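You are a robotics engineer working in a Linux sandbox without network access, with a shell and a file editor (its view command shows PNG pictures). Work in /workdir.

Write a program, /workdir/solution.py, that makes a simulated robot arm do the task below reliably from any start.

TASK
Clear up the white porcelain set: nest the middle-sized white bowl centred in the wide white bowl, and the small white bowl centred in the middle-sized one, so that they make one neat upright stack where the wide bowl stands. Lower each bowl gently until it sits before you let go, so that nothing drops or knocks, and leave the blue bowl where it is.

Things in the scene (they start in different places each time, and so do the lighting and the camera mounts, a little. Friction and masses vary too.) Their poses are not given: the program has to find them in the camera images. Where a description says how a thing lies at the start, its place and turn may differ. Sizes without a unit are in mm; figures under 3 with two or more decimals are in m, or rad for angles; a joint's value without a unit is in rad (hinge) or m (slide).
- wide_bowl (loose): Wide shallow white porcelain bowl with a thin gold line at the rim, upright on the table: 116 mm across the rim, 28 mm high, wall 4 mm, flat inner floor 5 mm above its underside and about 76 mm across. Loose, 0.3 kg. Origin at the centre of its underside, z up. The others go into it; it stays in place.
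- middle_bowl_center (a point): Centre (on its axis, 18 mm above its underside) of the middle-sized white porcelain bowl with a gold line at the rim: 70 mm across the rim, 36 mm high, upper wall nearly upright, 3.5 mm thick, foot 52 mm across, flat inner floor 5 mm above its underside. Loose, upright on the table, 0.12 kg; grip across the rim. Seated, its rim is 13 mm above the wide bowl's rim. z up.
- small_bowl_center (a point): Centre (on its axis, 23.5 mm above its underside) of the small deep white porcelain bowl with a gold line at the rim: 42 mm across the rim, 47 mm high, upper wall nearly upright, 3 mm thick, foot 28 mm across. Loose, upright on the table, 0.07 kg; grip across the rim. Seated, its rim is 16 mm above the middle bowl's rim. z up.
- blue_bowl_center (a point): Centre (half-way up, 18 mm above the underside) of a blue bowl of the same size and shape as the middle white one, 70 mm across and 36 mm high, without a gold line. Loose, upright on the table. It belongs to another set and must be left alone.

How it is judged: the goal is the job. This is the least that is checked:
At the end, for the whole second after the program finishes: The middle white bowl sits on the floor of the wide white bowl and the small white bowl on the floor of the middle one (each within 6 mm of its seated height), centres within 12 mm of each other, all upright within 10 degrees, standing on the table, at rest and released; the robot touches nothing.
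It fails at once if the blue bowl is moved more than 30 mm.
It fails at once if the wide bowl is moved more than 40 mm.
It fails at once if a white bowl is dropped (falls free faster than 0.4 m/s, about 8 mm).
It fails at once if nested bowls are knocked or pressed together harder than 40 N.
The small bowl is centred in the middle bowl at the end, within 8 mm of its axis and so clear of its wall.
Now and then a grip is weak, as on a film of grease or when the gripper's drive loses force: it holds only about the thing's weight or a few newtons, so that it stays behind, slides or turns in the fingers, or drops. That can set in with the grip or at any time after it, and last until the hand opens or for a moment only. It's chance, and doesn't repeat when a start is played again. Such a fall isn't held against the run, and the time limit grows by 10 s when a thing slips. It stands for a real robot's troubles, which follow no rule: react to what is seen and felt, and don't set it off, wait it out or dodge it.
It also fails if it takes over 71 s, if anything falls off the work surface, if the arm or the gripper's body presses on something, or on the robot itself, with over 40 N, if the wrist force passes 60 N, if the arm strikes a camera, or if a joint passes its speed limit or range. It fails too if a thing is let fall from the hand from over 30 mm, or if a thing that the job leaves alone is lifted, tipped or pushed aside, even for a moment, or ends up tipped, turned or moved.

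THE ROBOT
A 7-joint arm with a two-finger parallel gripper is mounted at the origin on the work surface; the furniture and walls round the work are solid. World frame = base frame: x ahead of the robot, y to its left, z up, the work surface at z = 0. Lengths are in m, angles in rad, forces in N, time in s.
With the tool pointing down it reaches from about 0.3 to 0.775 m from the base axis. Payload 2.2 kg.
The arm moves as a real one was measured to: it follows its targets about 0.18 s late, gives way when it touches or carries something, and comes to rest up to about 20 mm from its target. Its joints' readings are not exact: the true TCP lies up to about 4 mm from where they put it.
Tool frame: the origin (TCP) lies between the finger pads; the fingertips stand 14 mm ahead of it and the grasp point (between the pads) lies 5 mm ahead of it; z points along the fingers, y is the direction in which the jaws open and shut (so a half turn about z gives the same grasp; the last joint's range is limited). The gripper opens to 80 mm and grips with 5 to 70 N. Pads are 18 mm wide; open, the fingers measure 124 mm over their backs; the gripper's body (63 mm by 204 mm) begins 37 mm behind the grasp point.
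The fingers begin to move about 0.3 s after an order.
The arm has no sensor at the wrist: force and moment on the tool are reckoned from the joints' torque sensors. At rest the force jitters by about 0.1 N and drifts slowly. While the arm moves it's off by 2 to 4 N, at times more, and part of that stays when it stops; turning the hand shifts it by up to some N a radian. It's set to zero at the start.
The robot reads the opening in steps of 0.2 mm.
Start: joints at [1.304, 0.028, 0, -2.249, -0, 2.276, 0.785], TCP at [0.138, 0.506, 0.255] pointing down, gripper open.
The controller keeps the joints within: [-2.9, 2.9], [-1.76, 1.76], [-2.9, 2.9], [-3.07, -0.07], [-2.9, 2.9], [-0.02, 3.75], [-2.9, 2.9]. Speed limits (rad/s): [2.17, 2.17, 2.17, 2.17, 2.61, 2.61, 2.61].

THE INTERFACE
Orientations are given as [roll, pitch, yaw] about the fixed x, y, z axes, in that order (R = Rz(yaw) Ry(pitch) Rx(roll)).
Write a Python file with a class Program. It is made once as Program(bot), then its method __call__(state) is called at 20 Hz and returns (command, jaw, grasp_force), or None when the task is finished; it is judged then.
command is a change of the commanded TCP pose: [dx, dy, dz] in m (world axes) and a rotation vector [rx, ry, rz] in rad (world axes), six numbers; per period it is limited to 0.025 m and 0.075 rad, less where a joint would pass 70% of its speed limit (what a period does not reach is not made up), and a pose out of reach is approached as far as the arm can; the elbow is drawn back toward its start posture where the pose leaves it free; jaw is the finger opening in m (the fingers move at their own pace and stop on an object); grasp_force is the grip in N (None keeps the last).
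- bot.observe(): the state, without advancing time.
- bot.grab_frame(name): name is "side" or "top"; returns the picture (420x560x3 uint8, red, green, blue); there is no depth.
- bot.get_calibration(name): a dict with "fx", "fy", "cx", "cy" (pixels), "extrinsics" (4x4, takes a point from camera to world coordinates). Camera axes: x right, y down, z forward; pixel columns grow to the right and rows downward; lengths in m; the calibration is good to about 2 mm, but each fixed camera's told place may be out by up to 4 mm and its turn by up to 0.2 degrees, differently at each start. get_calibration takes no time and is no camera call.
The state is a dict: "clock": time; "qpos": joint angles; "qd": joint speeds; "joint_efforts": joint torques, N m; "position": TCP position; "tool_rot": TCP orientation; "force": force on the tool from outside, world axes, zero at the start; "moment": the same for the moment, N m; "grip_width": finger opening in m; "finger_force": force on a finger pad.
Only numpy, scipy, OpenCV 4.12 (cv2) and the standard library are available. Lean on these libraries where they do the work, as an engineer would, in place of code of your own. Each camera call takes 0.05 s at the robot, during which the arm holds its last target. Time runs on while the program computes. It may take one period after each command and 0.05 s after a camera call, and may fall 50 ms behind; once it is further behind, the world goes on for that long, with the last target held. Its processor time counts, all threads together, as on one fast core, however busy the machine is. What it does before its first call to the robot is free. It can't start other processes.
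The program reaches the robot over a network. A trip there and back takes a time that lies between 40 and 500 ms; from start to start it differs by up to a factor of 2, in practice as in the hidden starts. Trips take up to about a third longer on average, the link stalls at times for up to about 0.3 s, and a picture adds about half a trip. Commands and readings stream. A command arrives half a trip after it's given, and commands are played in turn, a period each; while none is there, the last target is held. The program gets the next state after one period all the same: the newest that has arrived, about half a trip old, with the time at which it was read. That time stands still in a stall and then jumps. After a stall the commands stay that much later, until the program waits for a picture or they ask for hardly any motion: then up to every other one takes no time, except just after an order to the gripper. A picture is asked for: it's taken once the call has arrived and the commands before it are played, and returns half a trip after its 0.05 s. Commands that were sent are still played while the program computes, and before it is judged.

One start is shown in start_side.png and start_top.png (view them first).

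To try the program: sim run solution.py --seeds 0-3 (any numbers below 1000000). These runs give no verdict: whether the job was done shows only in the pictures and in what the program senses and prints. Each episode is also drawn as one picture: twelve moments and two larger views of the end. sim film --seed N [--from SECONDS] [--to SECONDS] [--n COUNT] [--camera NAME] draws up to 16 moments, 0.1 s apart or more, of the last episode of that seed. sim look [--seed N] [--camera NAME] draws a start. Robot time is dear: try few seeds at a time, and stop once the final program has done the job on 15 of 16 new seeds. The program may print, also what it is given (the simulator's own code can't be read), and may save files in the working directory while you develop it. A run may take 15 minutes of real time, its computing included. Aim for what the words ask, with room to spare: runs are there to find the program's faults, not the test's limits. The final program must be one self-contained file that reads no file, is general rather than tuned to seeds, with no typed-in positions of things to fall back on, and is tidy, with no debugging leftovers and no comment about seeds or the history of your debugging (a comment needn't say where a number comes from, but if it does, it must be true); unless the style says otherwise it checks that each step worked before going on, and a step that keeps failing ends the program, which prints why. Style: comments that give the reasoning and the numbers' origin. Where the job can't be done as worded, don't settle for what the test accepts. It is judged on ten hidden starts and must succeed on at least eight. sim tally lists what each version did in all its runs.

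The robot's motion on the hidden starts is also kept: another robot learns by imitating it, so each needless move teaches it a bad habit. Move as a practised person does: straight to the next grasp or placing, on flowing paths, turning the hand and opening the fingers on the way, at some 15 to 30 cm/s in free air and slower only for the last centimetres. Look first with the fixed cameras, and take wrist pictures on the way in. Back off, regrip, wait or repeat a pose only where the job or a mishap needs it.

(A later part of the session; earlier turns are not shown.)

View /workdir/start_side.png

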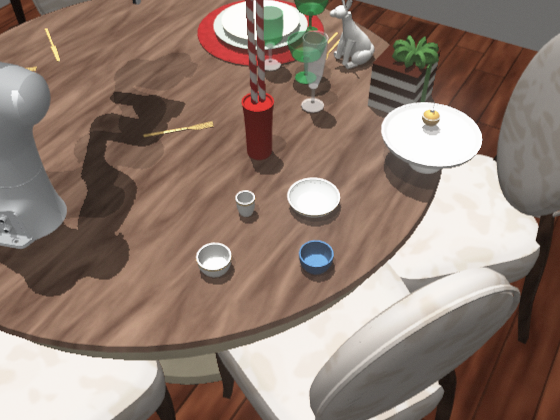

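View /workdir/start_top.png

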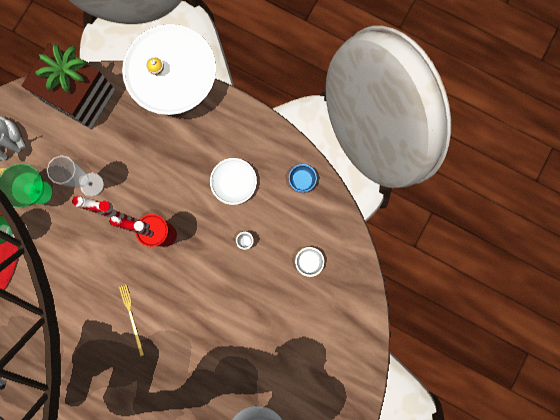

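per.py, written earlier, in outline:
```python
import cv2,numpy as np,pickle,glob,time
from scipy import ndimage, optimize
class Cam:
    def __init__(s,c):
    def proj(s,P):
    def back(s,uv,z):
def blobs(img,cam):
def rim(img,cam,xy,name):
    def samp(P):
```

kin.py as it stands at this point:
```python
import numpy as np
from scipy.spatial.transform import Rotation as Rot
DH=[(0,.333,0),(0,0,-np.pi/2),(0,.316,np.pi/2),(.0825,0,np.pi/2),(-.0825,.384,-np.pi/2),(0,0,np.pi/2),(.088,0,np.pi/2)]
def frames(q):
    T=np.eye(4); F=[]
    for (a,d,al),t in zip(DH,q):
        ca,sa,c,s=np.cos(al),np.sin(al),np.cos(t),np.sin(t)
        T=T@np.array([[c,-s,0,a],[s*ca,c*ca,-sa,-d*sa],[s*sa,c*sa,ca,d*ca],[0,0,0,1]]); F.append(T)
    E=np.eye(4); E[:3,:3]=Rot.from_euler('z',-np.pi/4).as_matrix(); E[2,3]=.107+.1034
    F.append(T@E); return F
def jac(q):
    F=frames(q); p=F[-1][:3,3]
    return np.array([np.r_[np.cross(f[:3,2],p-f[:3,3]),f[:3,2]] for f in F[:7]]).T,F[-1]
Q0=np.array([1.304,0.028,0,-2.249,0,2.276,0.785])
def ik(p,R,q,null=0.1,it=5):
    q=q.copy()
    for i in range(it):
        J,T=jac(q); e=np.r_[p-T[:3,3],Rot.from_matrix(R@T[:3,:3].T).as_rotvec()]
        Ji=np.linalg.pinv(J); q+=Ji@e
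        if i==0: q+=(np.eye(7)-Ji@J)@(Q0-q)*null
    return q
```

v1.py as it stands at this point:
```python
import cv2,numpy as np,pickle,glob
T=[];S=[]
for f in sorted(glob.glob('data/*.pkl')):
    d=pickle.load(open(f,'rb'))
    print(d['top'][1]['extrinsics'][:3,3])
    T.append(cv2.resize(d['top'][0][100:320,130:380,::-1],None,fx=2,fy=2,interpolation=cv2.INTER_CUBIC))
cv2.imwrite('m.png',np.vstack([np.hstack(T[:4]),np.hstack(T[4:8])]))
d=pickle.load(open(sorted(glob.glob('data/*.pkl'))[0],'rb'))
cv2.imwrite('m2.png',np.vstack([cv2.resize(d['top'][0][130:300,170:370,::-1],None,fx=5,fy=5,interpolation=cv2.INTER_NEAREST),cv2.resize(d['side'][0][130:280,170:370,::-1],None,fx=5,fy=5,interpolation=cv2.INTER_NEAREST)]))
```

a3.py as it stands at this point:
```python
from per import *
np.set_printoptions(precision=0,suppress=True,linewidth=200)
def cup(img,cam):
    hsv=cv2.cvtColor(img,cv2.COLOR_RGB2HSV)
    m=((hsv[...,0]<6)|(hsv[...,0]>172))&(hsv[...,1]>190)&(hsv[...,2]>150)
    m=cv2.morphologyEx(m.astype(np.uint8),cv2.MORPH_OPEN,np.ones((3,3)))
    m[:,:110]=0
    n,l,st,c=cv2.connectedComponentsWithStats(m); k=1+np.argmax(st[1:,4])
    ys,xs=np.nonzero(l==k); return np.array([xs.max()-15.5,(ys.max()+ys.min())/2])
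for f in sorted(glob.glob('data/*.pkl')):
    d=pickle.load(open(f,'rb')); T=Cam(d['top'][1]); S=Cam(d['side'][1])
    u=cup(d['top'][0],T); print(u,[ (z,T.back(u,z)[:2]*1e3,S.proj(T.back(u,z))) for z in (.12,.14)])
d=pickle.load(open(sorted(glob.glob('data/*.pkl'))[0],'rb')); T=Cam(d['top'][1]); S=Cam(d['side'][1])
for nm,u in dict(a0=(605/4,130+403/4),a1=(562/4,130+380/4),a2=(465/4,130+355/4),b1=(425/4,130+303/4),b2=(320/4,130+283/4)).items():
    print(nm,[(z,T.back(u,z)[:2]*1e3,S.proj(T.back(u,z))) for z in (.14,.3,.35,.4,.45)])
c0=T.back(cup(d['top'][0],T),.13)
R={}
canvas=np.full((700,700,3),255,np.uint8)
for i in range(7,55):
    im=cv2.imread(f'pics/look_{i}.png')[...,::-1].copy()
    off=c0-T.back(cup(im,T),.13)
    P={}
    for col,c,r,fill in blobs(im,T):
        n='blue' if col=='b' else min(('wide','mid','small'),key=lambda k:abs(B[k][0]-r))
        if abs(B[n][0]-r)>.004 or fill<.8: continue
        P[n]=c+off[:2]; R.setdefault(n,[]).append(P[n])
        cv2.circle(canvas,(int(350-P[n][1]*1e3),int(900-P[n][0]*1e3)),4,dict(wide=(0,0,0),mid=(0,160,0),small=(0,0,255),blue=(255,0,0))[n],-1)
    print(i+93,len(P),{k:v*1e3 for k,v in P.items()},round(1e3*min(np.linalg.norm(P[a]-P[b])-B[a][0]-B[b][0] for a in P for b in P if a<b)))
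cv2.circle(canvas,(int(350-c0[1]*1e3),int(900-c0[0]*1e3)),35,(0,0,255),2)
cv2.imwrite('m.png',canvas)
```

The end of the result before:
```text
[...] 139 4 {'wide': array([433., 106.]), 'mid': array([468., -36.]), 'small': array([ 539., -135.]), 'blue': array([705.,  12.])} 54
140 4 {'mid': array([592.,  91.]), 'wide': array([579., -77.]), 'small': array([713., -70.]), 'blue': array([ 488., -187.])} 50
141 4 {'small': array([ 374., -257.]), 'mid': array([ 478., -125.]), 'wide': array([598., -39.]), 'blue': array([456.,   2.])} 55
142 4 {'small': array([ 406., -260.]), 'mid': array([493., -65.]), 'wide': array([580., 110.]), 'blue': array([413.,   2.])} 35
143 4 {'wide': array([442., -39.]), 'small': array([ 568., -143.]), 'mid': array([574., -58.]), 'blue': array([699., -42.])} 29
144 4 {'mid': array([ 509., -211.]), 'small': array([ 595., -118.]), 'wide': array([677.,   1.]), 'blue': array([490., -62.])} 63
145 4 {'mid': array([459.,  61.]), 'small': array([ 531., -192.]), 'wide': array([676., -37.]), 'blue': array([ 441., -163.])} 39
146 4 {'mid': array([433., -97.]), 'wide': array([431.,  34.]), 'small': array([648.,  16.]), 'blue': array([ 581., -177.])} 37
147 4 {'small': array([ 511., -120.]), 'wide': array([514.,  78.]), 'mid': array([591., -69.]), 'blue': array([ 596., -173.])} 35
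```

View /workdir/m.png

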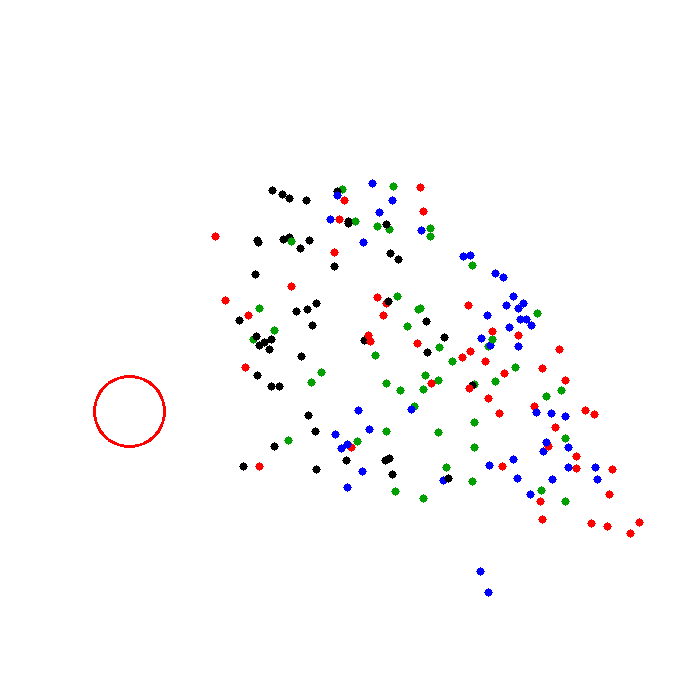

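```bash
cd /workdir; cat > a4.py <<'E'
from per import *
from kin import *
np.set_printoptions(precision=0,suppress=True,linewidth=200)
for f in sorted(glob.glob('data/*.pkl')):
    d=pickle.load(open(f,'rb')); T=Cam(d['top'][1]); S=Cam(d['side'][1])
    r=[]
    for im,cam,box in ((d['top'][0],T,(0,130,100,240)),(d['side'][0],S,(70,170,360,500))):
        hsv=cv2.cvtColor(im,cv2.COLOR_RGB2HSV); m=(hsv[...,0]>17)&(hsv[...,0]<32)&(hsv[...,1]>130)&(hsv[...,2]>150)
        mm=np.zeros_like(m); mm[box[0]:box[1],box[2]:box[3]]=m[box[0]:box[1],box[2]:box[3]]
        ys,xs=np.nonzero(mm); r.append((np.median(xs),np.median(ys)))
    zs=np.arange(0,.3,.002); z=min(zs,key=lambda z:np.linalg.norm(S.proj(T.back(r[0],z))-r[1])); print(T.back(r[0],z)*1e3)
d=pickle.load(open(sorted(glob.glob('data/*.pkl'))[0],'rb')); T=Cam(d['top'][1]); S=Cam(d['side'][1])
a=cv2.resize(d['top'][0][...,::-1],None,fx=2,fy=2); b=cv2.resize(d['side'][0][...,::-1],None,fx=2,fy=2)
hsv=cv2.cvtColor(d['top'][0],cv2.COLOR_RGB2HSV)
for im,cam in((a,T),(b,S)):
    for z,col in ((0,(0,255,0)),(.1,(0,0,255)),(.2,(255,0,0))):
        for x in (.5,.6,.7,.8,.9):
            for y in (-.4,-.3,-.2,.1,.2,.3):
                u=(cam.proj([x,y,z])*2+.5).astype(int); cv2.circle(im,tuple(map(int,u)),3,col,-1)
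                if z==0: cv2.putText(im,f'{x},{y}',tuple(map(int,u)),0,.35,(0,120,0))
cv2.imwrite('m.png',np.vstack([a,b]))
E
python3 a4.py
```

View /workdir/m.png

```text
[879. 215. 116.]
[881. 221. 122.]
[880. 225. 104.]
[881. 217. 118.]
[875. 218. 114.]
[876. 217. 118.]
[878. 218. 118.]
[926. 244.   0.]
numpy/_core/fromnumeric.py:3860: RuntimeWarning: Mean of empty slice.
  return _methods._mean(a, axis=axis, dtype=dtype,
numpy/_core/_methods.py:144: RuntimeWarning: invalid value encountered in scalar divide
  ret = ret.dtype.type(ret / rcount)
```

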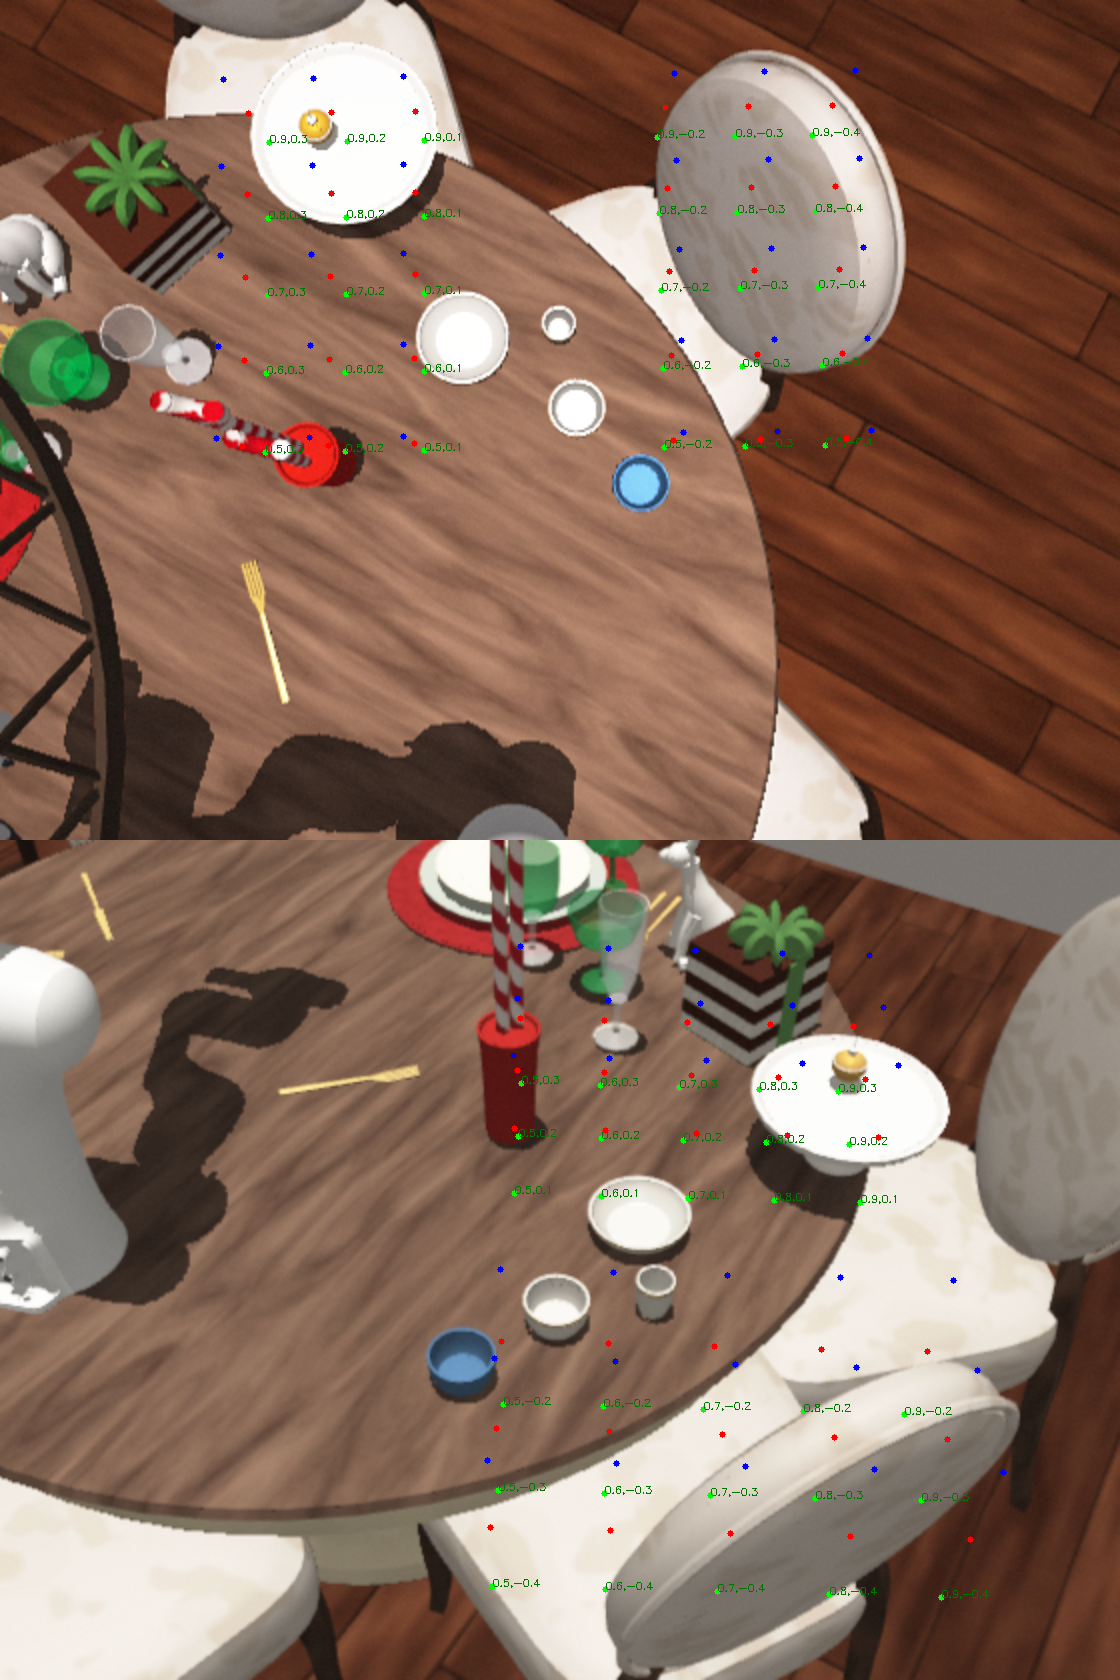

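```bash
cd /workdir; cat > a5.py <<'E'
import pickle,glob,numpy as np,cv2
from per import *
from scipy.spatial.transform import Rotation as Rot
rows=[]
for k,f in enumerate(sorted(glob.glob('log/e1_*'))):
    d=pickle.load(open(f,'rb')); row=[]
    for n,im,o,i in d['pics'][2:5+1]:
        if n!='side': continue
        R=Rot.from_euler('xyz',o['tool_rot']).as_matrix(); cam=Cam(d['cal'][n])
        Y,Z=np.meshgrid(np.arange(-75,75,.2),np.arange(-25,30,.2))
        P=o['position']+1e-3*(np.stack([-9+0*Y,Y,Z],-1)@R.T)
        uv=cam.proj(P).astype(np.float32)
        r=cv2.remap(im[...,::-1].copy(),uv[...,0],uv[...,1],cv2.INTER_CUBIC)
        for y in (-44,44,-40,40): r[::4,int((y+75)*5)]=(0,0,255)
        for z in (-4,14): r[int((z+25)*5),::4]=(0,255,0)
        row.append(r)
    rows.append(np.vstack(row))
cv2.imwrite('m.png',np.hstack(rows))
E
python3 a5.py
```

View /workdir/m.png

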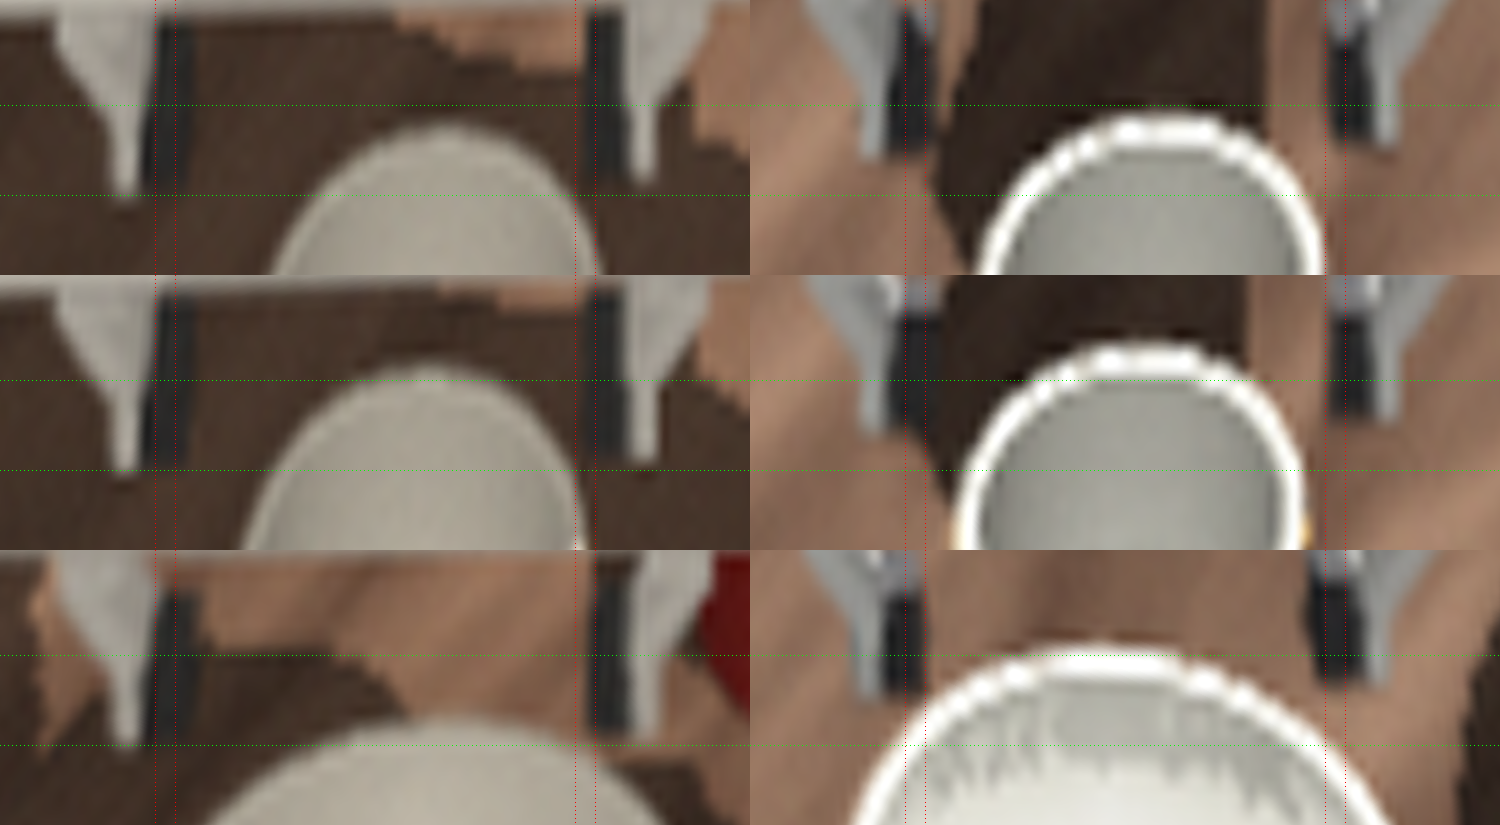

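```bash
cd /workdir; cat > solution.py <<'E'
"""Nest the middle white bowl in the wide one, and the small one in the middle one.

The bowls are found as bright rings in the two fixed cameras. The jaws clear the middle
bowl by only 5 mm a side, less than the errors of cameras and joint readings, so the side
camera also measures the fingers just above that bowl. Each bowl is gripped across its rim,
carried in a low arc and lowered until it is felt to sit.
"""
from collections import namedtuple

import cv2
import numpy as np
from scipy.spatial.transform import Rotation

DT = 0.05

# Sizes from the task. `seat` is the height of the underside in the finished stack.
Bowl = namedtuple("Bowl", "name radius height wall seat")
WIDE = Bowl("wide", 0.058, 0.028, 0.004, 0.0)
MIDDLE = Bowl("middle", 0.035, 0.036, 0.0035, 0.005)
SMALL = Bowl("small", 0.021, 0.047, 0.003, 0.010)
BLUE = Bowl("blue", 0.035, 0.036, 0.0035, 0.0)

TIP = 0.014           # fingertips ahead of the TCP
MAX_OPENING = 0.080
GRIP_DEPTH = 0.010    # seated rims stand 13 and 16 mm above the one below: the tips stay clear
GRIP_FORCE = 25.0     # some twenty times the heavier bowl's weight
SPEED = 0.28
ACCELERATION = 0.7
TOUCH_SPEED = 0.02
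TOUCH_FORCE = 3.5
ATTEMPTS = 4

# Furnishings beside the bowls; sizes measured in the camera pictures.
CUP_HEIGHT = 0.135
CUP_RADIUS = 0.045    # the red cup with the canes that lean out of it, up to the wrist's height
STAND_HEIGHT = 0.085  # the cake stand's plate, level with the gripper's body


class Mishap(Exception):
    """A step went wrong in a way that another attempt can mend."""


class Failure(Exception):
    """The job can't go on."""


# ---------------------------------------------------------------- vision

class Camera:
    def __init__(self, calibration):
        c = calibration
        pose = np.asarray(c["extrinsics"], float)
        self.place = pose[:3, 3]
        self.matrix = np.array([[c["fx"], 0, c["cx"]], [0, c["fy"], c["cy"]], [0, 0, 1]]) @ pose[:3, :3].T

    def project(self, point):
        pixel = self.matrix @ (point - self.place)
        return pixel[:2] / pixel[2]

    def on_level(self, pixels, z):
        """The x, y at which the rays through pixels reach height z."""
        pixels = np.asarray(pixels, float).reshape(-1, 2)
        rays = np.c_[pixels, np.ones(len(pixels))] @ np.linalg.inv(self.matrix).T
        return (self.place + rays * (z - self.place[2]) / rays[:, 2:])[:, :2]

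    def rectify(self, picture, origin, column_step, row_step, size):
        """Resample a picture on the plane origin + column * column_step + row * row_step."""
        homography = self.matrix @ np.c_[column_step, row_step, origin - self.place]
        return cv2.warpPerspective(picture.astype(np.float32), homography, size,
                                   flags=cv2.INTER_CUBIC | cv2.WARP_INVERSE_MAP)


def round_patches(camera, mask, z):
    """Centre and radius of each round patch of a mask, taken to lie at height z."""
    for outline in cv2.findContours(mask.astype(np.uint8), cv2.RETR_EXTERNAL, cv2.CHAIN_APPROX_NONE)[0]:
        points = camera.on_level(outline, z).astype(np.float32)
        centre, radius = cv2.minEnclosingCircle(points)
        if radius > 0.015 and cv2.contourArea(cv2.convexHull(points)) > 0.75 * np.pi * radius ** 2:
            yield np.array(centre), radius


def fit_rim(camera, picture, bowl, guess, base=0.0, reach=0.012):
    """Best place within reach of guess for the rim of a bowl whose underside is at height base.

    The rim's top is brighter than the wall inside it and whatever is outside, most of all
    in blue, of which wood has least. Returns the place and the contrast that two thirds
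    of the ring reach, which is high only for a true rim.
    """
    cell = 0.0005
    middle = (bowl.radius - bowl.wall / 2) / cell
    step = (bowl.wall / 2 + 0.003) / cell
    half, span = int(middle + step + 3), int(reach / cell)
    origin = np.r_[guess - (half + span) * cell, base + bowl.height]
    view = camera.rectify(picture[..., 2], origin, [cell, 0, 0], [0, cell, 0], (2 * (half + span) + 1,) * 2)
    distance = np.hypot(*np.mgrid[-half:half + 1, -half:half + 1])
    rings = [np.exp(-((distance - r) / 2) ** 2) for r in (middle, middle - step, middle + step)]
    kernel = sum(w * ring / ring.sum() for w, ring in zip((2, -1, -1), rings))
    best = np.array(cv2.minMaxLoc(cv2.matchTemplate(view, kernel.astype(np.float32), cv2.TM_CCORR))[3])
    polar = cv2.warpPolar(view, (half, 48), tuple(map(float, best + half)), half, cv2.INTER_LINEAR)
    contrast = 2 * polar[:, round(middle)] - polar[:, round(middle - step)] - polar[:, round(middle + step)]
    return guess + (best - span) * cell, np.percentile(contrast, 33)


def colour_masks(picture):
    hue, saturation, value = cv2.split(cv2.cvtColor(picture, cv2.COLOR_RGB2HSV))
    return {"white": (saturation < 50) & (value > 110),
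            "blue": (hue > 95) & (hue < 120) & (saturation > 70),
            "red": ((hue < 6) | (hue > 172)) & (saturation > 190) & (value > 130)}


def find_bowls(camera, picture):
    """The bowls that stand by themselves in the top picture, told apart by size and colour."""
    masks = colour_masks(picture)
    found = {}
    for bowl in (WIDE, MIDDLE, SMALL, BLUE):
        patches = round_patches(camera, masks["blue" if bowl is BLUE else "white"], bowl.height)
        fits = [fit_rim(camera, picture, bowl, centre, reach=0.006)
                for centre, radius in patches if abs(radius - bowl.radius) < 0.005]
        place, contrast = max(fits, key=lambda fit: fit[1], default=(None, 0))
        if contrast > 40:
            found[bowl] = place
    return found


def find_furnishings(camera, picture, near):
    """The red cup and the cake stand nearest to a point, each as (centre, radius) or None."""
    masks = colour_masks(picture)
    # Opening with a disc half as wide as the cup's top removes the canes.
    red = cv2.morphologyEx(masks["red"].astype(np.uint8), cv2.MORPH_OPEN,
                           cv2.getStructuringElement(cv2.MORPH_ELLIPSE, (9, 9)))
    cups = [(c, CUP_RADIUS) for c, r in round_patches(camera, red, CUP_HEIGHT) if 0.025 < r < 0.05]
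    # The plate overlaps a white chair in the picture: take the largest disc that fits in the white.
    white = cv2.morphologyEx(masks["white"].astype(np.uint8), cv2.MORPH_CLOSE, np.ones((3, 3)))
    stands = []
    circles = cv2.HoughCircles(cv2.GaussianBlur(picture[..., 2], (0, 0), 1), cv2.HOUGH_GRADIENT_ALT, 1, 30,
                               param1=100, param2=0.5, minRadius=40, maxRadius=55)
    for u, v, r in [] if circles is None else circles[0]:
        centre, edge = camera.on_level([[u, v], [u + r, v]], STAND_HEIGHT)
        stands.append((centre, np.linalg.norm(edge - centre)))
    return [min(things, key=lambda thing: np.linalg.norm(thing[0] - near), default=None)
            for things in (cups, stands)]


def finger_shift(camera, picture, state):
    """How far from the joint readings' place the side camera sees the fingertips, as x, y.

    Each fingertip shows a black pad 8 mm thick beside a light strip 6 mm thick. That pair,
    and its end at the tip, stands out against any background. None if it isn't seen.
    """
    cell, reach, above, below = 0.0005, 30, 16, 8
    tool = Rotation.from_euler("xyz", state["tool_rot"]).as_matrix()
    face = 0.009 * tool[:, 0] * np.sign(tool[:, 0] @ (camera.place - state["position"]))
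    tip = state["position"] + TIP * tool[:, 2] + face
    kernel = np.outer(np.r_[np.ones(above), -np.ones(below)], np.r_[-np.ones(8), np.ones(8)]) / (above * 8)
    scores = []
    for side in (1, -1):
        outward = side * tool[:, 1] * cell
        edge = tip + side * tool[:, 1] * (state["grip_width"] / 2 + 0.008)
        origin = edge - outward * (reach + 7.5) - tool[:, 2] * cell * (reach + above - 0.5)
        view = camera.rectify(picture[..., 2], origin, outward, tool[:, 2] * cell,
                              (2 * reach + 16, 2 * reach + above + below))
        score = cv2.matchTemplate(view, kernel.astype(np.float32), cv2.TM_CCORR)
        scores.append(score[:, ::side])
    # The two tips may be seen a millimetre or two apart in height.
    lenient = [cv2.dilate(score, np.ones((7, 1))) for score in scores]
    _, contrast, _, (column, row) = cv2.minMaxLoc(np.minimum(*lenient) + sum(lenient))
    if contrast < 120:
        return None
    rows = slice(max(row - 4, 0), row + 5)
    row = rows.start + np.mean([np.argmax(score[rows, column]) for score in scores])
    seen = tip + cell * ((column - reach) * tool[:, 1] + (row - reach) * tool[:, 2])
    return camera.on_level(camera.project(seen), tip[2])[0] - tip[:2]


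# ---------------------------------------------------------------- poses and paths
# A pose is [x, y, z, turn, lean]. At turn 0 the jaws shut along x, in full view of the side
# camera. Lean tips the hand about the jaws' line, which leaves the grip as it is and takes
# the wrist to the right.

def orientation(pose):
    return Rotation.from_euler("xyz", [np.pi, pose[4], np.pi / 2 + pose[3]]) if False else \
        Rotation.from_euler("z", pose[3]) * Rotation.from_euler("x", pose[4]) * \
        Rotation.from_euler("xyz", [np.pi, 0, np.pi / 2])


def axes(turn):
    """Level unit vectors along the jaws' line and across it."""
    cos, sin = np.cos(turn), np.sin(turn)
    return np.stack([cos, sin], -1), np.stack([-sin, cos], -1)


def box_gap(centre, turn, half_length, half_width, disc):
    """Gap, seen from above, between a disc and a box that is turned with the hand."""
    along, across = axes(turn)
    apart = disc[0] - centre
    return np.hypot(np.maximum(abs((apart * along).sum(-1)) - half_length, 0),
                    np.maximum(abs((apart * across).sum(-1)) - half_width, 0)) - disc[1]


def wrist_gap(places, turns, lean, disc):
    """Least gap between a disc and the forearm, whose end bulges 130 mm to the arm's left."""
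    flange = places - 0.206 * np.sin(lean) * axes(turns)[1]
    bearing = np.arctan2(flange[:, 1], flange[:, 0])
    outward, left = axes(bearing)
    return box_gap(flange - 0.17 * outward + 0.04 * left, bearing, 0.08, 0.04, disc).min() - 0.05


def arc(start, end, rise, drop, peak, via=None):
    """Poses straight up by rise, over in a Bezier curve drawn toward height peak, straight down by drop."""
    u = np.linspace(0, 1, 120)[:, None]
    s = u * u * (3 - 2 * u)
    curve = start + (end - start) * s
    if via is not None:
        curve[:, :2] = (1 - s) ** 2 * start[:2] + 2 * s * (1 - s) * via + s * s * end[:2]
    z0, z1 = start[2] + rise, end[2] + drop
    curve[:, 2:3] = (1 - u) ** 3 * z0 + 3 * u * (1 - u) * ((1 - u) * max(peak, z0) + u * max(peak, z1)) + u ** 3 * z1
    return np.vstack([np.linspace(start, curve[0], 30)[:-1], curve, np.linspace(curve[-1], end, 30)[1:]])


def timed(path, end_speed=0.0):
    """One pose a period along a path, within the limits of speed and acceleration."""
    weights = np.array([1, 1, 1, 0.1, 0.2])  # a radian of turn or lean counts as 0.1 or 0.2 m
    path = path[np.r_[True, np.linalg.norm(np.diff(path * weights, axis=0), axis=1) > 1e-6]]
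    steps = np.diff(path * weights, axis=0)
    length = np.linalg.norm(steps, axis=1)
    bend = np.linalg.norm(np.diff(steps / length[:, None], axis=0), axis=1) / (length[1:] + length[:-1]) * 2
    speed = np.r_[0, np.clip(np.sqrt(ACCELERATION / (bend + 1e-9)), 0.05, SPEED), end_speed]
    for i in range(len(length)):
        speed[i + 1] = min(speed[i + 1], np.sqrt(speed[i] ** 2 + 2 * ACCELERATION * length[i]))
    for i in reversed(range(len(length))):
        speed[i] = min(speed[i], np.sqrt(speed[i + 1] ** 2 + ACCELERATION * length[i]))
    time = np.r_[0, np.cumsum(2 * length / (speed[1:] + speed[:-1]))]
    ticks = np.linspace(0, time[-1], int(np.ceil(time[-1] / DT)) + 1)[1:]
    return np.stack([np.interp(ticks, time, column) for column in path.T], 1)


# ---------------------------------------------------------------- arm

class Arm:
    """Turns wanted poses into commands, making up for the arm's sag and friction.

    The arm stops several millimetres from its target. Comparing the readings with the
    command of one delay ago gives that offset, which is added to the next commands.
    """
    LEAD = 2  # periods of the arm's own lag that are bridged by extrapolating its speed

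    def __init__(self, state):
        self.state = state
        self.pose = np.r_[state["position"], state["tool_rot"][2] - np.pi / 2, 0]
        self.jaw = MAX_OPENING
        self.offset = np.zeros(3)
        self.velocity = np.zeros(3)
        self.fresh = False
        self.sent = [self.pose[:3].copy()] * 30
        self.delays = []

    @property
    def delay(self):
        """Periods from a command to its reading: the network's trip and the arm's 0.18 s."""
        return int(round(np.median(self.delays))) if len(self.delays) > 5 else 8

    @property
    def error(self):
        return self.state["position"] - self.pose[:3]

    def read(self, state):
        elapsed = state["clock"] - self.state["clock"]
        self.fresh = elapsed > 0.01
        if self.fresh:
            self.velocity = (state["position"] - self.state["position"]) / elapsed
            if np.linalg.norm(self.velocity) > 0.2:
                self.delays.append(1 + np.argmin(np.linalg.norm(self.sent[:-26:-1] - state["position"], axis=1)))
        self.state = state

    def held(self, state):
        """Take in a state read after the arm held its target for a camera call."""
        self.sent += [self.sent[-1]] * int(round((state["clock"] - self.state["clock"]) / DT))
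        self.state = state

    def step(self, pose, correct=(1, 1, 1)):
        if self.fresh:
            then = np.array(self.sent[-self.delay - 2:])[:self.LEAD + 5]
            seen = then[self.LEAD + 1:self.LEAD + 4].mean(0) - self.state["position"] - self.velocity * self.LEAD * DT
            # At speed, a small error in the delay would pass for an offset.
            speed = np.abs(np.diff(then, axis=0)).max(0) / DT
            speed[:2] = np.hypot(*speed[:2])
            gain = 0.25 * np.array(correct) / (1 + (speed / 0.04) ** 2)
            self.offset = np.clip(self.offset + gain * (seen - self.offset), -0.02, 0.02)
        target = pose[:3] + self.offset
        command = np.r_[target - self.sent[-1], (orientation(pose) * orientation(self.pose).inv()).as_rotvec()]
        self.sent.append(target)
        self.pose = np.array(pose)
        return command, self.jaw, GRIP_FORCE


# ---------------------------------------------------------------- the job

class Program:
    def __init__(self, bot):
        self.bot = bot
        self.top, self.side = (Camera(bot.get_calibration(name)) for name in ("top", "side"))
        self.arm = None
        self.holding = None
        self.steps = self.job()

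    def __call__(self, state):
        self.arm = self.arm or Arm(state)
        self.arm.read(state)
        try:
            return next(self.steps, None)
        except (Failure, Mishap) as reason:
            print("Stopped:", reason)
            return None

    def job(self):
        self.survey()
        for bowl in (MIDDLE, SMALL):
            yield from self.pick(bowl)
            yield from self.place(bowl)
        yield from self.follow(timed(np.linspace(self.arm.pose, self.arm.pose + [0, 0, 0.07, 0, 0], 30)))
        yield from self.settle(0.01)
        self.picture("side")
        yield from self.follow(timed(np.linspace(self.arm.pose, np.r_[.3,-.1,.2,0,0], 30)))
        yield from self.settle(0.01)
        self.picture("side"); self.picture("top")

    def picture(self, name):
        picture = self.bot.grab_frame(name)
        self.arm.held(self.bot.observe())
        return picture

    def survey(self):
        """Find everything. Places are kept as the side camera sees them; `shift` converts them for the arm."""
        top, side = self.picture("top"), self.picture("side")
        found = find_bowls(self.top, top)
        if len(found) < 4:
            raise Failure("not all four bowls can be seen")
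        self.top_to_side = np.median([fit_rim(self.side, side, bowl, place, reach=0.016)[0] - place
                                      for bowl, place in found.items()], axis=0)
        self.where = {bowl: np.r_[place + self.top_to_side, 0.0] for bowl, place in found.items()}
        self.shift = self.top_to_side / 2  # until the fingers are seen, trust both cameras alike
        self.cup, self.stand = find_furnishings(self.top, top, found[WIDE])
        turns = np.radians(np.arange(-60, 61, 5))
        room = self.body_gap(found[WIDE], turns)
        self.stack_turn = turns[np.argmax(np.minimum(room, 0.03) - 0.01 * abs(turns))]

    def target(self, bowl):
        return self.where[bowl][:2] - self.shift

    def body_gap(self, places, turns):
        return np.min([box_gap(places, turns, 0.104, 0.032, thing) for thing in (self.cup, self.stand) if thing]
                      + [np.ones(np.shape(turns))], axis=0)

    def grasp_pose(self, bowl, opening):
        """The pose that keeps fingers, hand and wrist clear from the grasp all the way to the stack."""
        place, stack = self.target(bowl), self.target(WIDE)
        places = np.linspace(place, stack, 15)
        others = [(self.target(b), b.radius) for b in self.where
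                  if b is not bowl and np.linalg.norm(self.target(b) - place) > b.radius]

        def merit(turn):
            fingers = min(box_gap(place, turn, opening / 2 + 0.022, 0.011, other) for other in others)
            body = self.body_gap(places, np.linspace(turn, self.stack_turn, 15)).min()
            return min(fingers, 0.012) + min(body, 0.025) - 0.01 * abs(turn)

        turn = max(np.radians(np.arange(-60, 61, 5)), key=merit)
        turns = np.linspace(turn, self.stack_turn, 15)
        for lean in np.radians(np.arange(0, 21)):
            if self.cup is None or wrist_gap(places, turns, lean, self.cup) > 0.012:
                break
        return np.r_[place, self.where[bowl][2] + bowl.height - GRIP_DEPTH + TIP, turn, lean]

    def route(self, end, rise, drop, hang, reach, skip=(), via=None):
        """The lowest arc on which a load hanging below the TCP passes over every rim within reach."""
        for peak in end[2] + drop + np.arange(0.015, 0.1, 0.005):
            path = arc(self.arm.pose, end, rise, drop, peak, via)
            over = path[29:-29]
            if not any(((np.linalg.norm(over[:, :2] - self.target(b), axis=1) < b.radius + reach)
                        & (over[:, 2] - hang < self.where[b][2] + b.height + 0.008)).any()
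                       for b in self.where if b not in skip):
                break
        return path

    def follow(self, poses, correct=(1, 1, 1)):
        for pose in poses:
            yield self.arm.step(pose, correct)
            self.check_grip()

    def wait(self, done, limit, correct=(1, 1, 1)):
        """Hold the pose until done(), or for limit seconds; says whether it was done."""
        deadline = self.arm.state["clock"] + limit
        while not done():
            if self.arm.state["clock"] > deadline:
                return False
            yield from self.follow([self.arm.pose], correct)
        return True

    def settle(self, tolerance, limit=1.5):
        arm = self.arm
        return (yield from self.wait(
            lambda: (abs(arm.error) < tolerance).all() and np.linalg.norm(arm.velocity) < 0.02, limit))

    def check_grip(self):
        if self.holding and self.arm.state["grip_width"] < 2 * self.holding.radius - 0.006:
            raise Mishap(f"the {self.holding.name} bowl slipped out of the fingers")

    def pick(self, bowl):
        arm = self.arm
        opening = min(MAX_OPENING, 2 * bowl.radius + 0.022)
        grasp = self.grasp_pose(bowl, opening)
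        above = GRIP_DEPTH + 0.018
        hover = grasp + [0, 0, above, 0, 0]
        via = None
        if self.cup and arm.pose[1] > self.cup[0][1]:
            via = self.cup[0] - [0.2, 0.2]  # pass the canes on the base's side
        rise = 0.0 if arm.pose[2] > 0.1 else GRIP_DEPTH + 0.012
        if bowl is MIDDLE:
            yield from self.follow(timed(self.route(hover, rise, 0.003, TIP, 0.06, via=via)))
            yield from self.settle(0.015)
            shift = finger_shift(self.side, self.picture("side"), arm.state)
            self.note("shift", shift, self.shift)
            if shift is not None:
                self.shift = shift
            grasp[:2] = self.target(bowl)
            poses = timed(arc(arm.pose, grasp, 0, GRIP_DEPTH + 0.008, 0))
        else:
            poses = timed(self.route(grasp, rise, above, TIP, 0.06, via=via))
        entry = grasp[2] + GRIP_DEPTH + 0.007
        along = axes(grasp[3])[0]
        margin = (opening / 2 - bowl.radius) / 2
        for pose in poses[:np.nonzero(poses[:, 2] > entry)[0][-1] + 1]:
            if pose[2] > grasp[2] + above:
                arm.jaw = opening
            yield from self.follow([pose])
        self.note("entry")
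        if bowl is MIDDLE:
            yield from self.wait(lambda: abs(arm.error[:2] @ along) < margin, 2)
        self.note("down")
        yield from self.follow(np.linspace(arm.pose, grasp, 8)[1:])
        yield from self.settle([0.004, 0.004, 0.002])
        self.note("close")
        arm.jaw = 2 * bowl.radius - 0.015
        self.picture("side")
        yield from self.wait(lambda: arm.state["finger_force"] > GRIP_FORCE / 2, 1.5, correct=0)
        self.note("closed")
        self.holding = bowl

    def place(self, bowl):
        arm = self.arm
        below = WIDE if bowl is MIDDLE else MIDDLE
        here = arm.state["position"]
        hang = here[2] - self.where[bowl][2]
        # The jaws centre the bowl along their line only; across it, it is held as it stood.
        aside = (self.target(bowl) - here[:2]) @ axes(arm.pose[3])[1]
        seat = np.r_[self.target(below) - aside * axes(self.stack_turn)[1], bowl.seat + hang,
                     self.stack_turn, arm.pose[4]]
        near = seat + [0, 0, 0.010, 0, 0]
        drop = below.seat + below.height + 0.009 + hang - near[2]
        yield from self.follow(timed(self.route(near, 0.01, drop, hang, bowl.radius + 0.008, skip=[bowl]), TOUCH_SPEED))
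        self.note("near", seat)
        forces = []
        while True:
            pose = arm.pose - [0, 0, TOUCH_SPEED * DT, 0, 0]
            if pose[2] < seat[2] - 0.025:
                raise Mishap("no seat felt")
            yield from self.follow([pose], (1, 1, 0))
            if arm.state["position"][2] > seat[2] + 0.004 or not forces:
                forces.append(arm.state["force"][2])
            elif arm.state["force"][2] > np.median(forces[-8:]) + TOUCH_FORCE:
                break
        self.note("touch", np.median(forces[-8:]))
        self.holding = None
        rest = arm.pose.copy()
        rest[2] = arm.state["position"][2] - 0.002
        arm.jaw = 2 * bowl.radius + 0.009
        yield from self.follow(np.linspace(arm.pose, rest, 4)[1:], 0)
        self.picture("side")
        yield from self.wait(lambda: arm.state["grip_width"] > arm.jaw - 0.002, 2, correct=0)
        self.note("released")
        self.where[bowl] = np.r_[self.where[below][:2], bowl.seat]

    def note(self, *a):
        pass
E
cat > dbg_tail.py <<'E'

import pickle, time as _t
np.set_printoptions(precision=1,suppress=True,linewidth=200)
_P=Program
class Program(_P):
    def __init__(s,bot):
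        s.L=[]; s.pics=[]; s.notes=[]; super().__init__(bot)
    def note(s,*a):
        print(round(s.arm.state['clock'],2),len(s.L),*[x*1e3 if isinstance(x,np.ndarray) else x for x in a],'| err',s.arm.error*1e3,'off',s.arm.offset*1e3,'F',s.arm.state['force'],'w',round(s.arm.state['grip_width']*1e3,1))
        s.notes.append((len(s.L),a))
    def picture(s,n):
        im=super().picture(n); s.pics.append(dict(n=n,im=im,st=dict(s.arm.state),k=len(s.L),where={b.name:v.copy() for b,v in getattr(s,'where',{}).items()})); return im
    def __call__(s,st):
        r=super().__call__(st)
        s.L.append((dict(st),s.arm.pose.copy(),s.arm.offset.copy(),s.arm.jaw))
        if r is None:
            print('delay',s.arm.delay,'cup',s.cup,'stand',s.stand,'turn',s.stack_turn)
            key='%d_%d'%tuple(s.pics[1]['im'].astype(int).sum((0,1))[:2]//50000)
            fn='log/r_%d.pkl'%int(_t.time()*1000); print(fn)
            pickle.dump(dict(L=s.L,pics=s.pics,notes=s.notes,cal={n:s.bot.get_calibration(n) for n in('top','side')}),open(fn,'wb'))
        return r
E
cat > off.py <<'E'
import pickle,glob,time
from solution import *
np.set_printoptions(precision=1,suppress=True,linewidth=200)
for f in sorted(glob.glob('data/*.pkl')):
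    d=pickle.load(open(f,'rb')); T=Camera(d['top'][1]); S=Camera(d['side'][1]); t=time.time()
    b=find_bowls(T,d['top'][0]); fu=find_furnishings(T,d['top'][0],b[WIDE])
    print([(k.name,round(fit_rim(T,d['top'][0],k,v)[1]),(fit_rim(S,d['side'][0],k,v)[0]-v)*1e3) for k,v in b.items()],[x and np.r_[x]*1e3 for x in fu],round(time.time()-t,2))
for i in range(7,55):
    im=cv2.imread(f'pics/look_{i}.png')[...,::-1].copy()
    b=find_bowls(T,im); fu=find_furnishings(T,im,b[WIDE]); print(len(b),[x and np.r_[x]*1e3 for x in fu],end=' ')
for f in sorted(glob.glob('log/e1_*')):
    d=pickle.load(open(f,'rb'))
    print([finger_shift(Camera(d['cal'][n]),im,o)*1e3 for n,im,o,i in d['pics'][2:] if n=='side'])
E
python3 off.py
```

```text
[('wide', 230, array([ 2., -2.])), ('middle', 279, array([ 2.5, -0.5])), ('small', 238, array([ 2., -1.])), ('blue', 228, array([2. , 0.5]))] [array([486.8, 217.8,  45. ]), array([ 514.2, -120.8,  109.5])] 0.35
[('wide', 261, array([-2.,  4.])), ('middle', 289, array([-2. ,  3.5])), ('small', 262, array([-1.5,  3.5])), ('blue', 279, array([-1. ,  2.5]))] [array([490.8, 221.2,  45. ]), array([887.1, 187.3, 108.8])] 0.28
[('wide', 225, array([ 5. , -7.5])), ('middle', 311, array([ 5. , -7.5])), ('small', 249, array([ 5.5, -7.5])), ('blue', 224, array([ 5.5, -8. ]))] [array([484.7, 225.3,  45. ]), array([381.7,  51.7, 106.1])] 0.27
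[('wide', 231, array([-5.,  1.])), ('middle', 289, array([-4.5,  1. ])), ('small', 288, array([-4.5,  1. ])), ('blue', 251, array([-4.,  1.]))] [array([491.3, 220.6,  45. ]), array([679.3,  58.1, 100.5])] 0.33
[('wide', 191, array([ 2., -3.])), ('middle', 271, array([ 3., -4.])), ('small', 275, array([ 3. , -3.5])), ('blue', 228, array([ 3. , -2.5]))] [array([483.9, 220.4,  45. ]), array([667.2,  52.2, 102.9])] 0.32
[('wide', 201, array([-1.,  2.])), ('middle', 314, array([-1. ,  0.5])), ('small', 233, array([-2.,  2.])), ('blue', 295, array([-1. ,  0.5]))] [array([486.9, 220.3,  45. ]), array([ 464.6, -276.3,  112.9])] 0.32
[('wide', 218, array([3.5, 3.5])), ('middle', 281, array([3., 4.])), ('small', 236, array([3.5, 4. ])), ('blue', 241, array([3. , 4.5]))] [None, array([881.6, 196. , 115.2])] 0.27
[('wide', 263, array([-4.,  0.])), ('middle', 321, array([-3.5,  0.5])), ('small', 240, array([-3.5,  0. ])), ('blue', 298, array([-4. ,  0.5]))] [array([488.2, 219.8,  45. ]), array([541.4, 234.2, 109.4])] 0.22
4 [array([483.2, 214.1,  45. ]), array([318.5, 176.2, 108.2])] 
Traceback (most recent call last):
  File "/workdir/off.py", line 10, in <module>
    b=find_bowls(T,im); fu=find_furnishings(T,im,b[WIDE]); print(len(b),[x and np.r_[x]*1e3 for x in fu],end=' ')
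                                                 ~^^^^^^
KeyError: Bowl(name='wide', radius=0.058, height=0.028, wall=0.004, seat=0.0)
```

```bash
cd /workdir; python3 - <<'E'
import re
s=open('solution.py').read()
a=s.index('def find_furnishings'); b=s.index('def finger_shift')
s=s[:a]+'''def find_furnishings(camera, picture, near):
    """The red cup and the cake stand close to a point, each as (centre, radius) or None."""
    red = colour_masks(picture)["red"].astype(np.uint8)
    # The cup's top is the nearest red patch that is much thicker than a cane.
    thick = np.argwhere(cv2.distanceTransform(red, cv2.DIST_L2, 3) > 6)[:, ::-1]
    cup = None
    if len(thick):
        points = camera.on_level(thick, CUP_HEIGHT)
        nearest = points[np.argmin(np.linalg.norm(points - near, axis=1))]
        points = camera.on_level(np.argwhere(red)[:, ::-1], CUP_HEIGHT)
        cup = points[np.linalg.norm(points - nearest, axis=1) < 0.055].mean(0), CUP_RADIUS
    centre, contrast = fit_rim(camera, picture, STAND, near, reach=0.3, cell=0.002)
    print(contrast,end=' ')
    return cup, (centre, STAND.radius) if contrast > 0 else None


'''+s[b:]
s=s.replace('STAND_HEIGHT = 0.085  # the cake stand\'s plate, level with the gripper\'s body','STAND = Bowl("cake stand", 0.108, 0.085, 0.004, 0.0)  # its plate is level with the gripper\'s body')
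s=s.replace('base=0.0, reach=0.012):','base=0.0, reach=0.012, cell=0.0005):').replace('    cell = 0.0005\n    middle','    middle')
s=s.replace('np.exp(-((distance - r) / 2) ** 2)','np.exp(-((distance - r) / max(1, 0.001 / cell)) ** 2)')
s=s.replace('''    return Rotation.from_euler("xyz", [np.pi, pose[4], np.pi / 2 + pose[3]]) if False else \\
        Rotation.from_euler("z", pose[3]) * Rotation.from_euler("x", pose[4]) * \\
        Rotation.from_euler("xyz", [np.pi, 0, np.pi / 2])''','''    return Rotation.from_euler("xyz", [np.pi, -pose[4], np.pi / 2 + pose[3]])''')
s=s.replace('DT = 0.05\n','cv2.setNumThreads(1)\n\nDT = 0.05\n')
open('solution.py','w').write(s)
from solution import *
print(orientation([0,0,0,0,.2]).as_matrix()[:,2])
import pickle,glob
d=pickle.load(open(sorted(glob.glob('data/*.pkl'))[-1],'rb')); T=Camera(d['top'][1])
im=cv2.imread(f'pics/look_8.png')[...,::-1].copy()
for c,r in round_patches(T,colour_masks(im)['white'],.028): print(c,r,fit_rim(T,im,WIDE,c,reach=.006))
E
sed -i 's/b\[WIDE\])/b.get(WIDE,np.array([.6,0])))/; s/,end=. .)$/)/' off.py; python3 off.py
```

```text
[ 1.52655666e-16  1.98669331e-01 -9.80066578e-01]
[ 0.48439181 -0.19597335] 0.021313635632395744 (array([ 0.48539181, -0.19097335]), np.float32(-2.4559336))
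[ 0.52878457 -0.11539559] 0.03472423553466797 (array([ 0.53478457, -0.12139559]), np.float32(-2.1529512))
[ 0.66684175 -0.0133891 ] 0.05637242645025253 (array([ 0.66834175, -0.0128891 ]), np.float32(-85.78069))
-12.702436 [('wide', 230, array([ 2., -2.])), ('middle', 279, array([ 2.5, -0.5])), ('small', 238, array([ 2., -1.])), ('blue', 228, array([2. , 0.5]))] [array([487.4, 210.5,  45. ]), None] 0.26
-3.6973937 [('wide', 261, array([-2.,  4.])), ('middle', 289, array([-2. ,  3.5])), ('small', 262, array([-1.5,  3.5])), ('blue', 279, array([-1. ,  2.5]))] [array([492.1, 216.5,  45. ]), None] 0.19
-0.9531211 [('wide', 225, array([ 5. , -7.5])), ('middle', 311, array([ 5. , -7.5])), ('small', 249, array([ 5.5, -7.5])), ('blue', 224, array([ 5.5, -8. ]))] [array([482.3, 219.2,  45. ]), None] 0.2
-8.840309 [('wide', 231, array([-5.,  1.])), ('middle', 289, array([-4.5,  1. ])), ('small', 288, array([-4.5,  1. ])), ('blue', 251, array([-4.,  1.]))] [array([490.7, 214.4,  45. ]), None] 0.19
0.45127773 [('wide', 191, array([ 2., -3.])), ('middle', 271, array([ 3., -4.])), ('small', 275, array([ 3. , -3.5])), ('blue', 228, array([ 3. , -2.5]))] [array([484.3, 214.2,  45. ]), array([ 694.1, -155.1,  108. ])] 0.18
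-4.4541492 [('wide', 201, array([-1.,  2.])), ('middle', 314, array([-1. ,  0.5])), ('small', 233, array([-2.,  2.])), ('blue', 295, array([-1. ,  0.5]))] [array([487. , 213.8,  45. ]), None] 0.19
0.42655408 [('wide', 218, array([3.5, 3.5])), ('middle', 281, array([3., 4.])), ('small', 236, array([3.5, 4. ])), ('blue', 241, array([3. , 4.5]))] [array([488. , 212.9,  45. ]), array([877.1, 189.8, 108. ])] 0.18
-1.6410227 [('wide', 263, array([-4.,  0.])), ('middle', 321, array([-3.5,  0.5])), ('small', 240, array([-3.5,  0. ])), ('blue', 298, array([-4. ,  0.5]))] [array([485.3, 215. ,  45. ]), None] 0.19
-3.2979882 4 [array([482.4, 207.5,  45. ]), None]
47.214787 3 [array([480. , 198.1,  45. ]), array([856., 158., 108.])]
-0.57988334 4 [array([478.2, 173.1,  45. ]), None]
1.8816029 4 [array([468.7, 202.5,  45. ]), array([ 823.5, -322.4,  108. ])]
35.422024 4 [array([487.9, 184.7,  45. ]), array([872.7, 155.2, 108. ])]
1.2908822 4 [array([483.2, 176. ,  45. ]), array([ 692. , -182.6,  108. ])]
48.445984 4 [array([478.1, 215.3,  45. ]), array([857.9, 174.5, 108. ])]
68.44675 4 [array([471. , 183.4,  45. ]), array([848.7, 158.2, 108. ])]
-0.06659943 4 [array([492.9, 182.5,  45. ]), None]
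41.49271 4 [array([469.2, 191.9,  45. ]), array([850.4, 152.9, 108. ])]
99.771736 4 [array([477.6, 197.7,  45. ]), array([854.6, 155.7, 108. ])]
48.12038 4 [array([462.3, 177. ,  45. ]), array([849.3, 154.6, 108. ])]
1.0999908 4 [array([464.8, 173.5,  45. ]), array([ 665.3, -189.9,  108. ])]
-0.25558037 4 [array([498.4, 193.3,  45. ]), None]
51.80793 4 [array([486. , 188.4,  45. ]), array([868.3, 154.1, 108. ])]
55.506477 4 [array([474. , 185.9,  45. ]), array([855.3, 153.2, 108. ])]
-0.008665055 4 [array([476.2, 217.6,  45. ]), None]
60.918163 3 [array([487.4, 173.7,  45. ]), array([870., 138., 108.])]
65.77022 3 [array([477.8, 197.9,  45. ]), array([856., 162., 108.])]
55.043034 3 [array([471.2, 205.2,  45. ]), array([852., 184., 108.])]
26.38556 4 [array([485.9, 208.5,  45. ]), array([870.4, 183.2, 108. ])]
35.773056 3 [array([477.9, 204.6,  45. ]), array([854., 176., 108.])]
-1.9590435 4 [array([484. , 207.4,  45. ]), None]
-0.5737539 4 [array([498.3, 196.9,  45. ]), None]
-0.32899678 4 [array([459.4, 176.2,  45. ]), None]
40.664684 4 [array([497.5, 178.4,  45. ]), array([881.5, 141.8, 108. ])]
-13.291816 4 [array([486.4, 210.5,  45. ]), None]
32.314377 4 [array([488.4, 184.8,  45. ]), array([873.8, 155.2, 108. ])]
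7.898184 4 [array([489.2, 198.7,  45. ]), array([874.3, 178.8, 108. ])]
0.17486502 4 [array([474.8, 202.6,  45. ]), array([ 826.3, -344.2,  108. ])]
23.89639 4 [array([491.3, 208.6,  45. ]), array([874.9, 187.6, 108. ])]
89.35094 4 [array([501. , 181.6,  45. ]), array([878.4, 141.9, 108. ])]
-2.780392 4 [array([499. , 206.1,  45. ]), None]
-2.5255015 4 [array([465.1, 183.8,  45. ]), None]
-0.5786935 4 [array([463.5, 181.1,  45. ]), None]
63.876453 3 [array([501.1, 187.4,  45. ]), array([880., 150., 108.])]
0.29396278 4 [array([492.8, 198.9,  45. ]), array([ 671.2, -372.3,  108. ])]
38.01883 4 [array([487.2, 190.4,  45. ]), array([870.7, 164.4, 108. ])]
43.419327 4 [array([473.3, 198.6,  45. ]), array([852.8, 162.2, 108. ])]
-1.833266 4 [array([467.9, 188.2,  45. ]), None]
-20.9636 4 [array([483.6, 216.2,  45. ]), None]
90.30676 4 [array([467. , 209.1,  45. ]), array([847.6, 178. , 108. ])]
41.396896 4 [array([474.5, 214.6,  45. ]), array([856.2, 178.6, 108. ])]
-1.7607365 4 [array([485.7, 185.7,  45. ]), None]
33.46536 4 [array([474.2, 201.1,  45. ]), array([857.5, 177.5, 108. ])]
66.44257 4 [array([506.4, 203.3,  45. ]), array([886.9, 162.8, 108. ])]
-1.2366223 4 [array([473.5, 186.6,  45. ]), None]
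-0.7722367 4 [array([462.4, 209.9,  45. ]), None]
[array([1.3, 2. ]), array([1.4, 0.9]), array([2. , 0.3]), array([2. , 1.4])]
[array([-0.1,  9.5]), array([0.4, 9.1]), array([ 0.8, 12.4]), array([1.9, 9.4])]
```

```bash
cd /workdir; python3 - <<'E'
s=open('solution.py').read()
s=s.replace('zip((2, -1, -1), rings)','zip((1, -inner, inner - 1), rings)').replace('cell=0.0005):','cell=0.0005, inner=0.4):')
s=s.replace('2 * polar[:, round(middle)] - polar[:, round(middle - step)] - polar[:, round(middle + step)]','polar[:, round(middle)] - polar[:, round(middle + step)]')
s=s.replace("    print(contrast,end=' ')\n",'').replace('reach=0.3, cell=0.002)','reach=0.45, cell=0.002, inner=0)')
open('solution.py','w').write(s)
from solution import *
import pickle,glob
np.set_printoptions(precision=0,suppress=True,linewidth=200)
for f in sorted(glob.glob('data/*.pkl')):
    d=pickle.load(open(f,'rb')); T=Camera(d['top'][1])
    print([(r,*(lambda a:(a[0]*1e3,round(a[1])))(fit_rim(T,d['top'][0],STAND._replace(radius=r),np.array([.6,0]),reach=.45,cell=.002,inner=0))) for r in (.104,.106,.108,.11,.112,.114)])
E
```

```text
[(0.104, array([872., 184.]), 1), (0.106, array([874., 186.]), 1), (0.108, array([876., 186.]), -1), (0.11, array([878., 188.]), -7), (0.112, array([880., 188.]), 39), (0.114, array([882., 188.]), 22)]
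[(0.104, array([876., 188.]), 1), (0.106, array([878., 190.]), 5), (0.108, array([880., 192.]), 0), (0.11, array([882., 192.]), -3), (0.112, array([884., 192.]), 43), (0.114, array([886., 192.]), 40)]
[(0.104, array([868., 194.]), 2), (0.106, array([870., 194.]), 8), (0.108, array([872., 196.]), 3), (0.11, array([876., 196.]), -12), (0.112, array([878., 196.]), 44), (0.114, array([880., 194.]), 20)]
[(0.104, array([876., 186.]), 1), (0.106, array([878., 188.]), 4), (0.108, array([878., 190.]), 3), (0.11, array([882., 190.]), -2), (0.112, array([884., 190.]), 44), (0.114, array([886., 190.]), 29)]
[(0.104, array([868., 186.]), 1), (0.106, array([870., 188.]), 0), (0.108, array([872., 190.]), 2), (0.11, array([874., 190.]), 1), (0.112, array([876., 190.]), 39), (0.114, array([878., 190.]), 15)]
[(0.104, array([870., 188.]), 1), (0.106, array([872., 190.]), 2), (0.108, array([874., 190.]), 0), (0.11, array([878., 190.]), -3), (0.112, array([880., 190.]), 45), (0.114, array([882., 190.]), 16)]
[(0.104, array([872., 188.]), 1), (0.106, array([874., 190.]), 2), (0.108, array([876., 190.]), 6), (0.11, array([880., 192.]), -3), (0.112, array([882., 190.]), 57), (0.114, array([884., 190.]), 40)]
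[(0.104, array([874., 188.]), 0), (0.106, array([874., 192.]), 5), (0.108, array([876., 192.]), 5), (0.11, array([880., 192.]), -7), (0.112, array([882., 192.]), 52), (0.114, array([884., 192.]), 40)]
```

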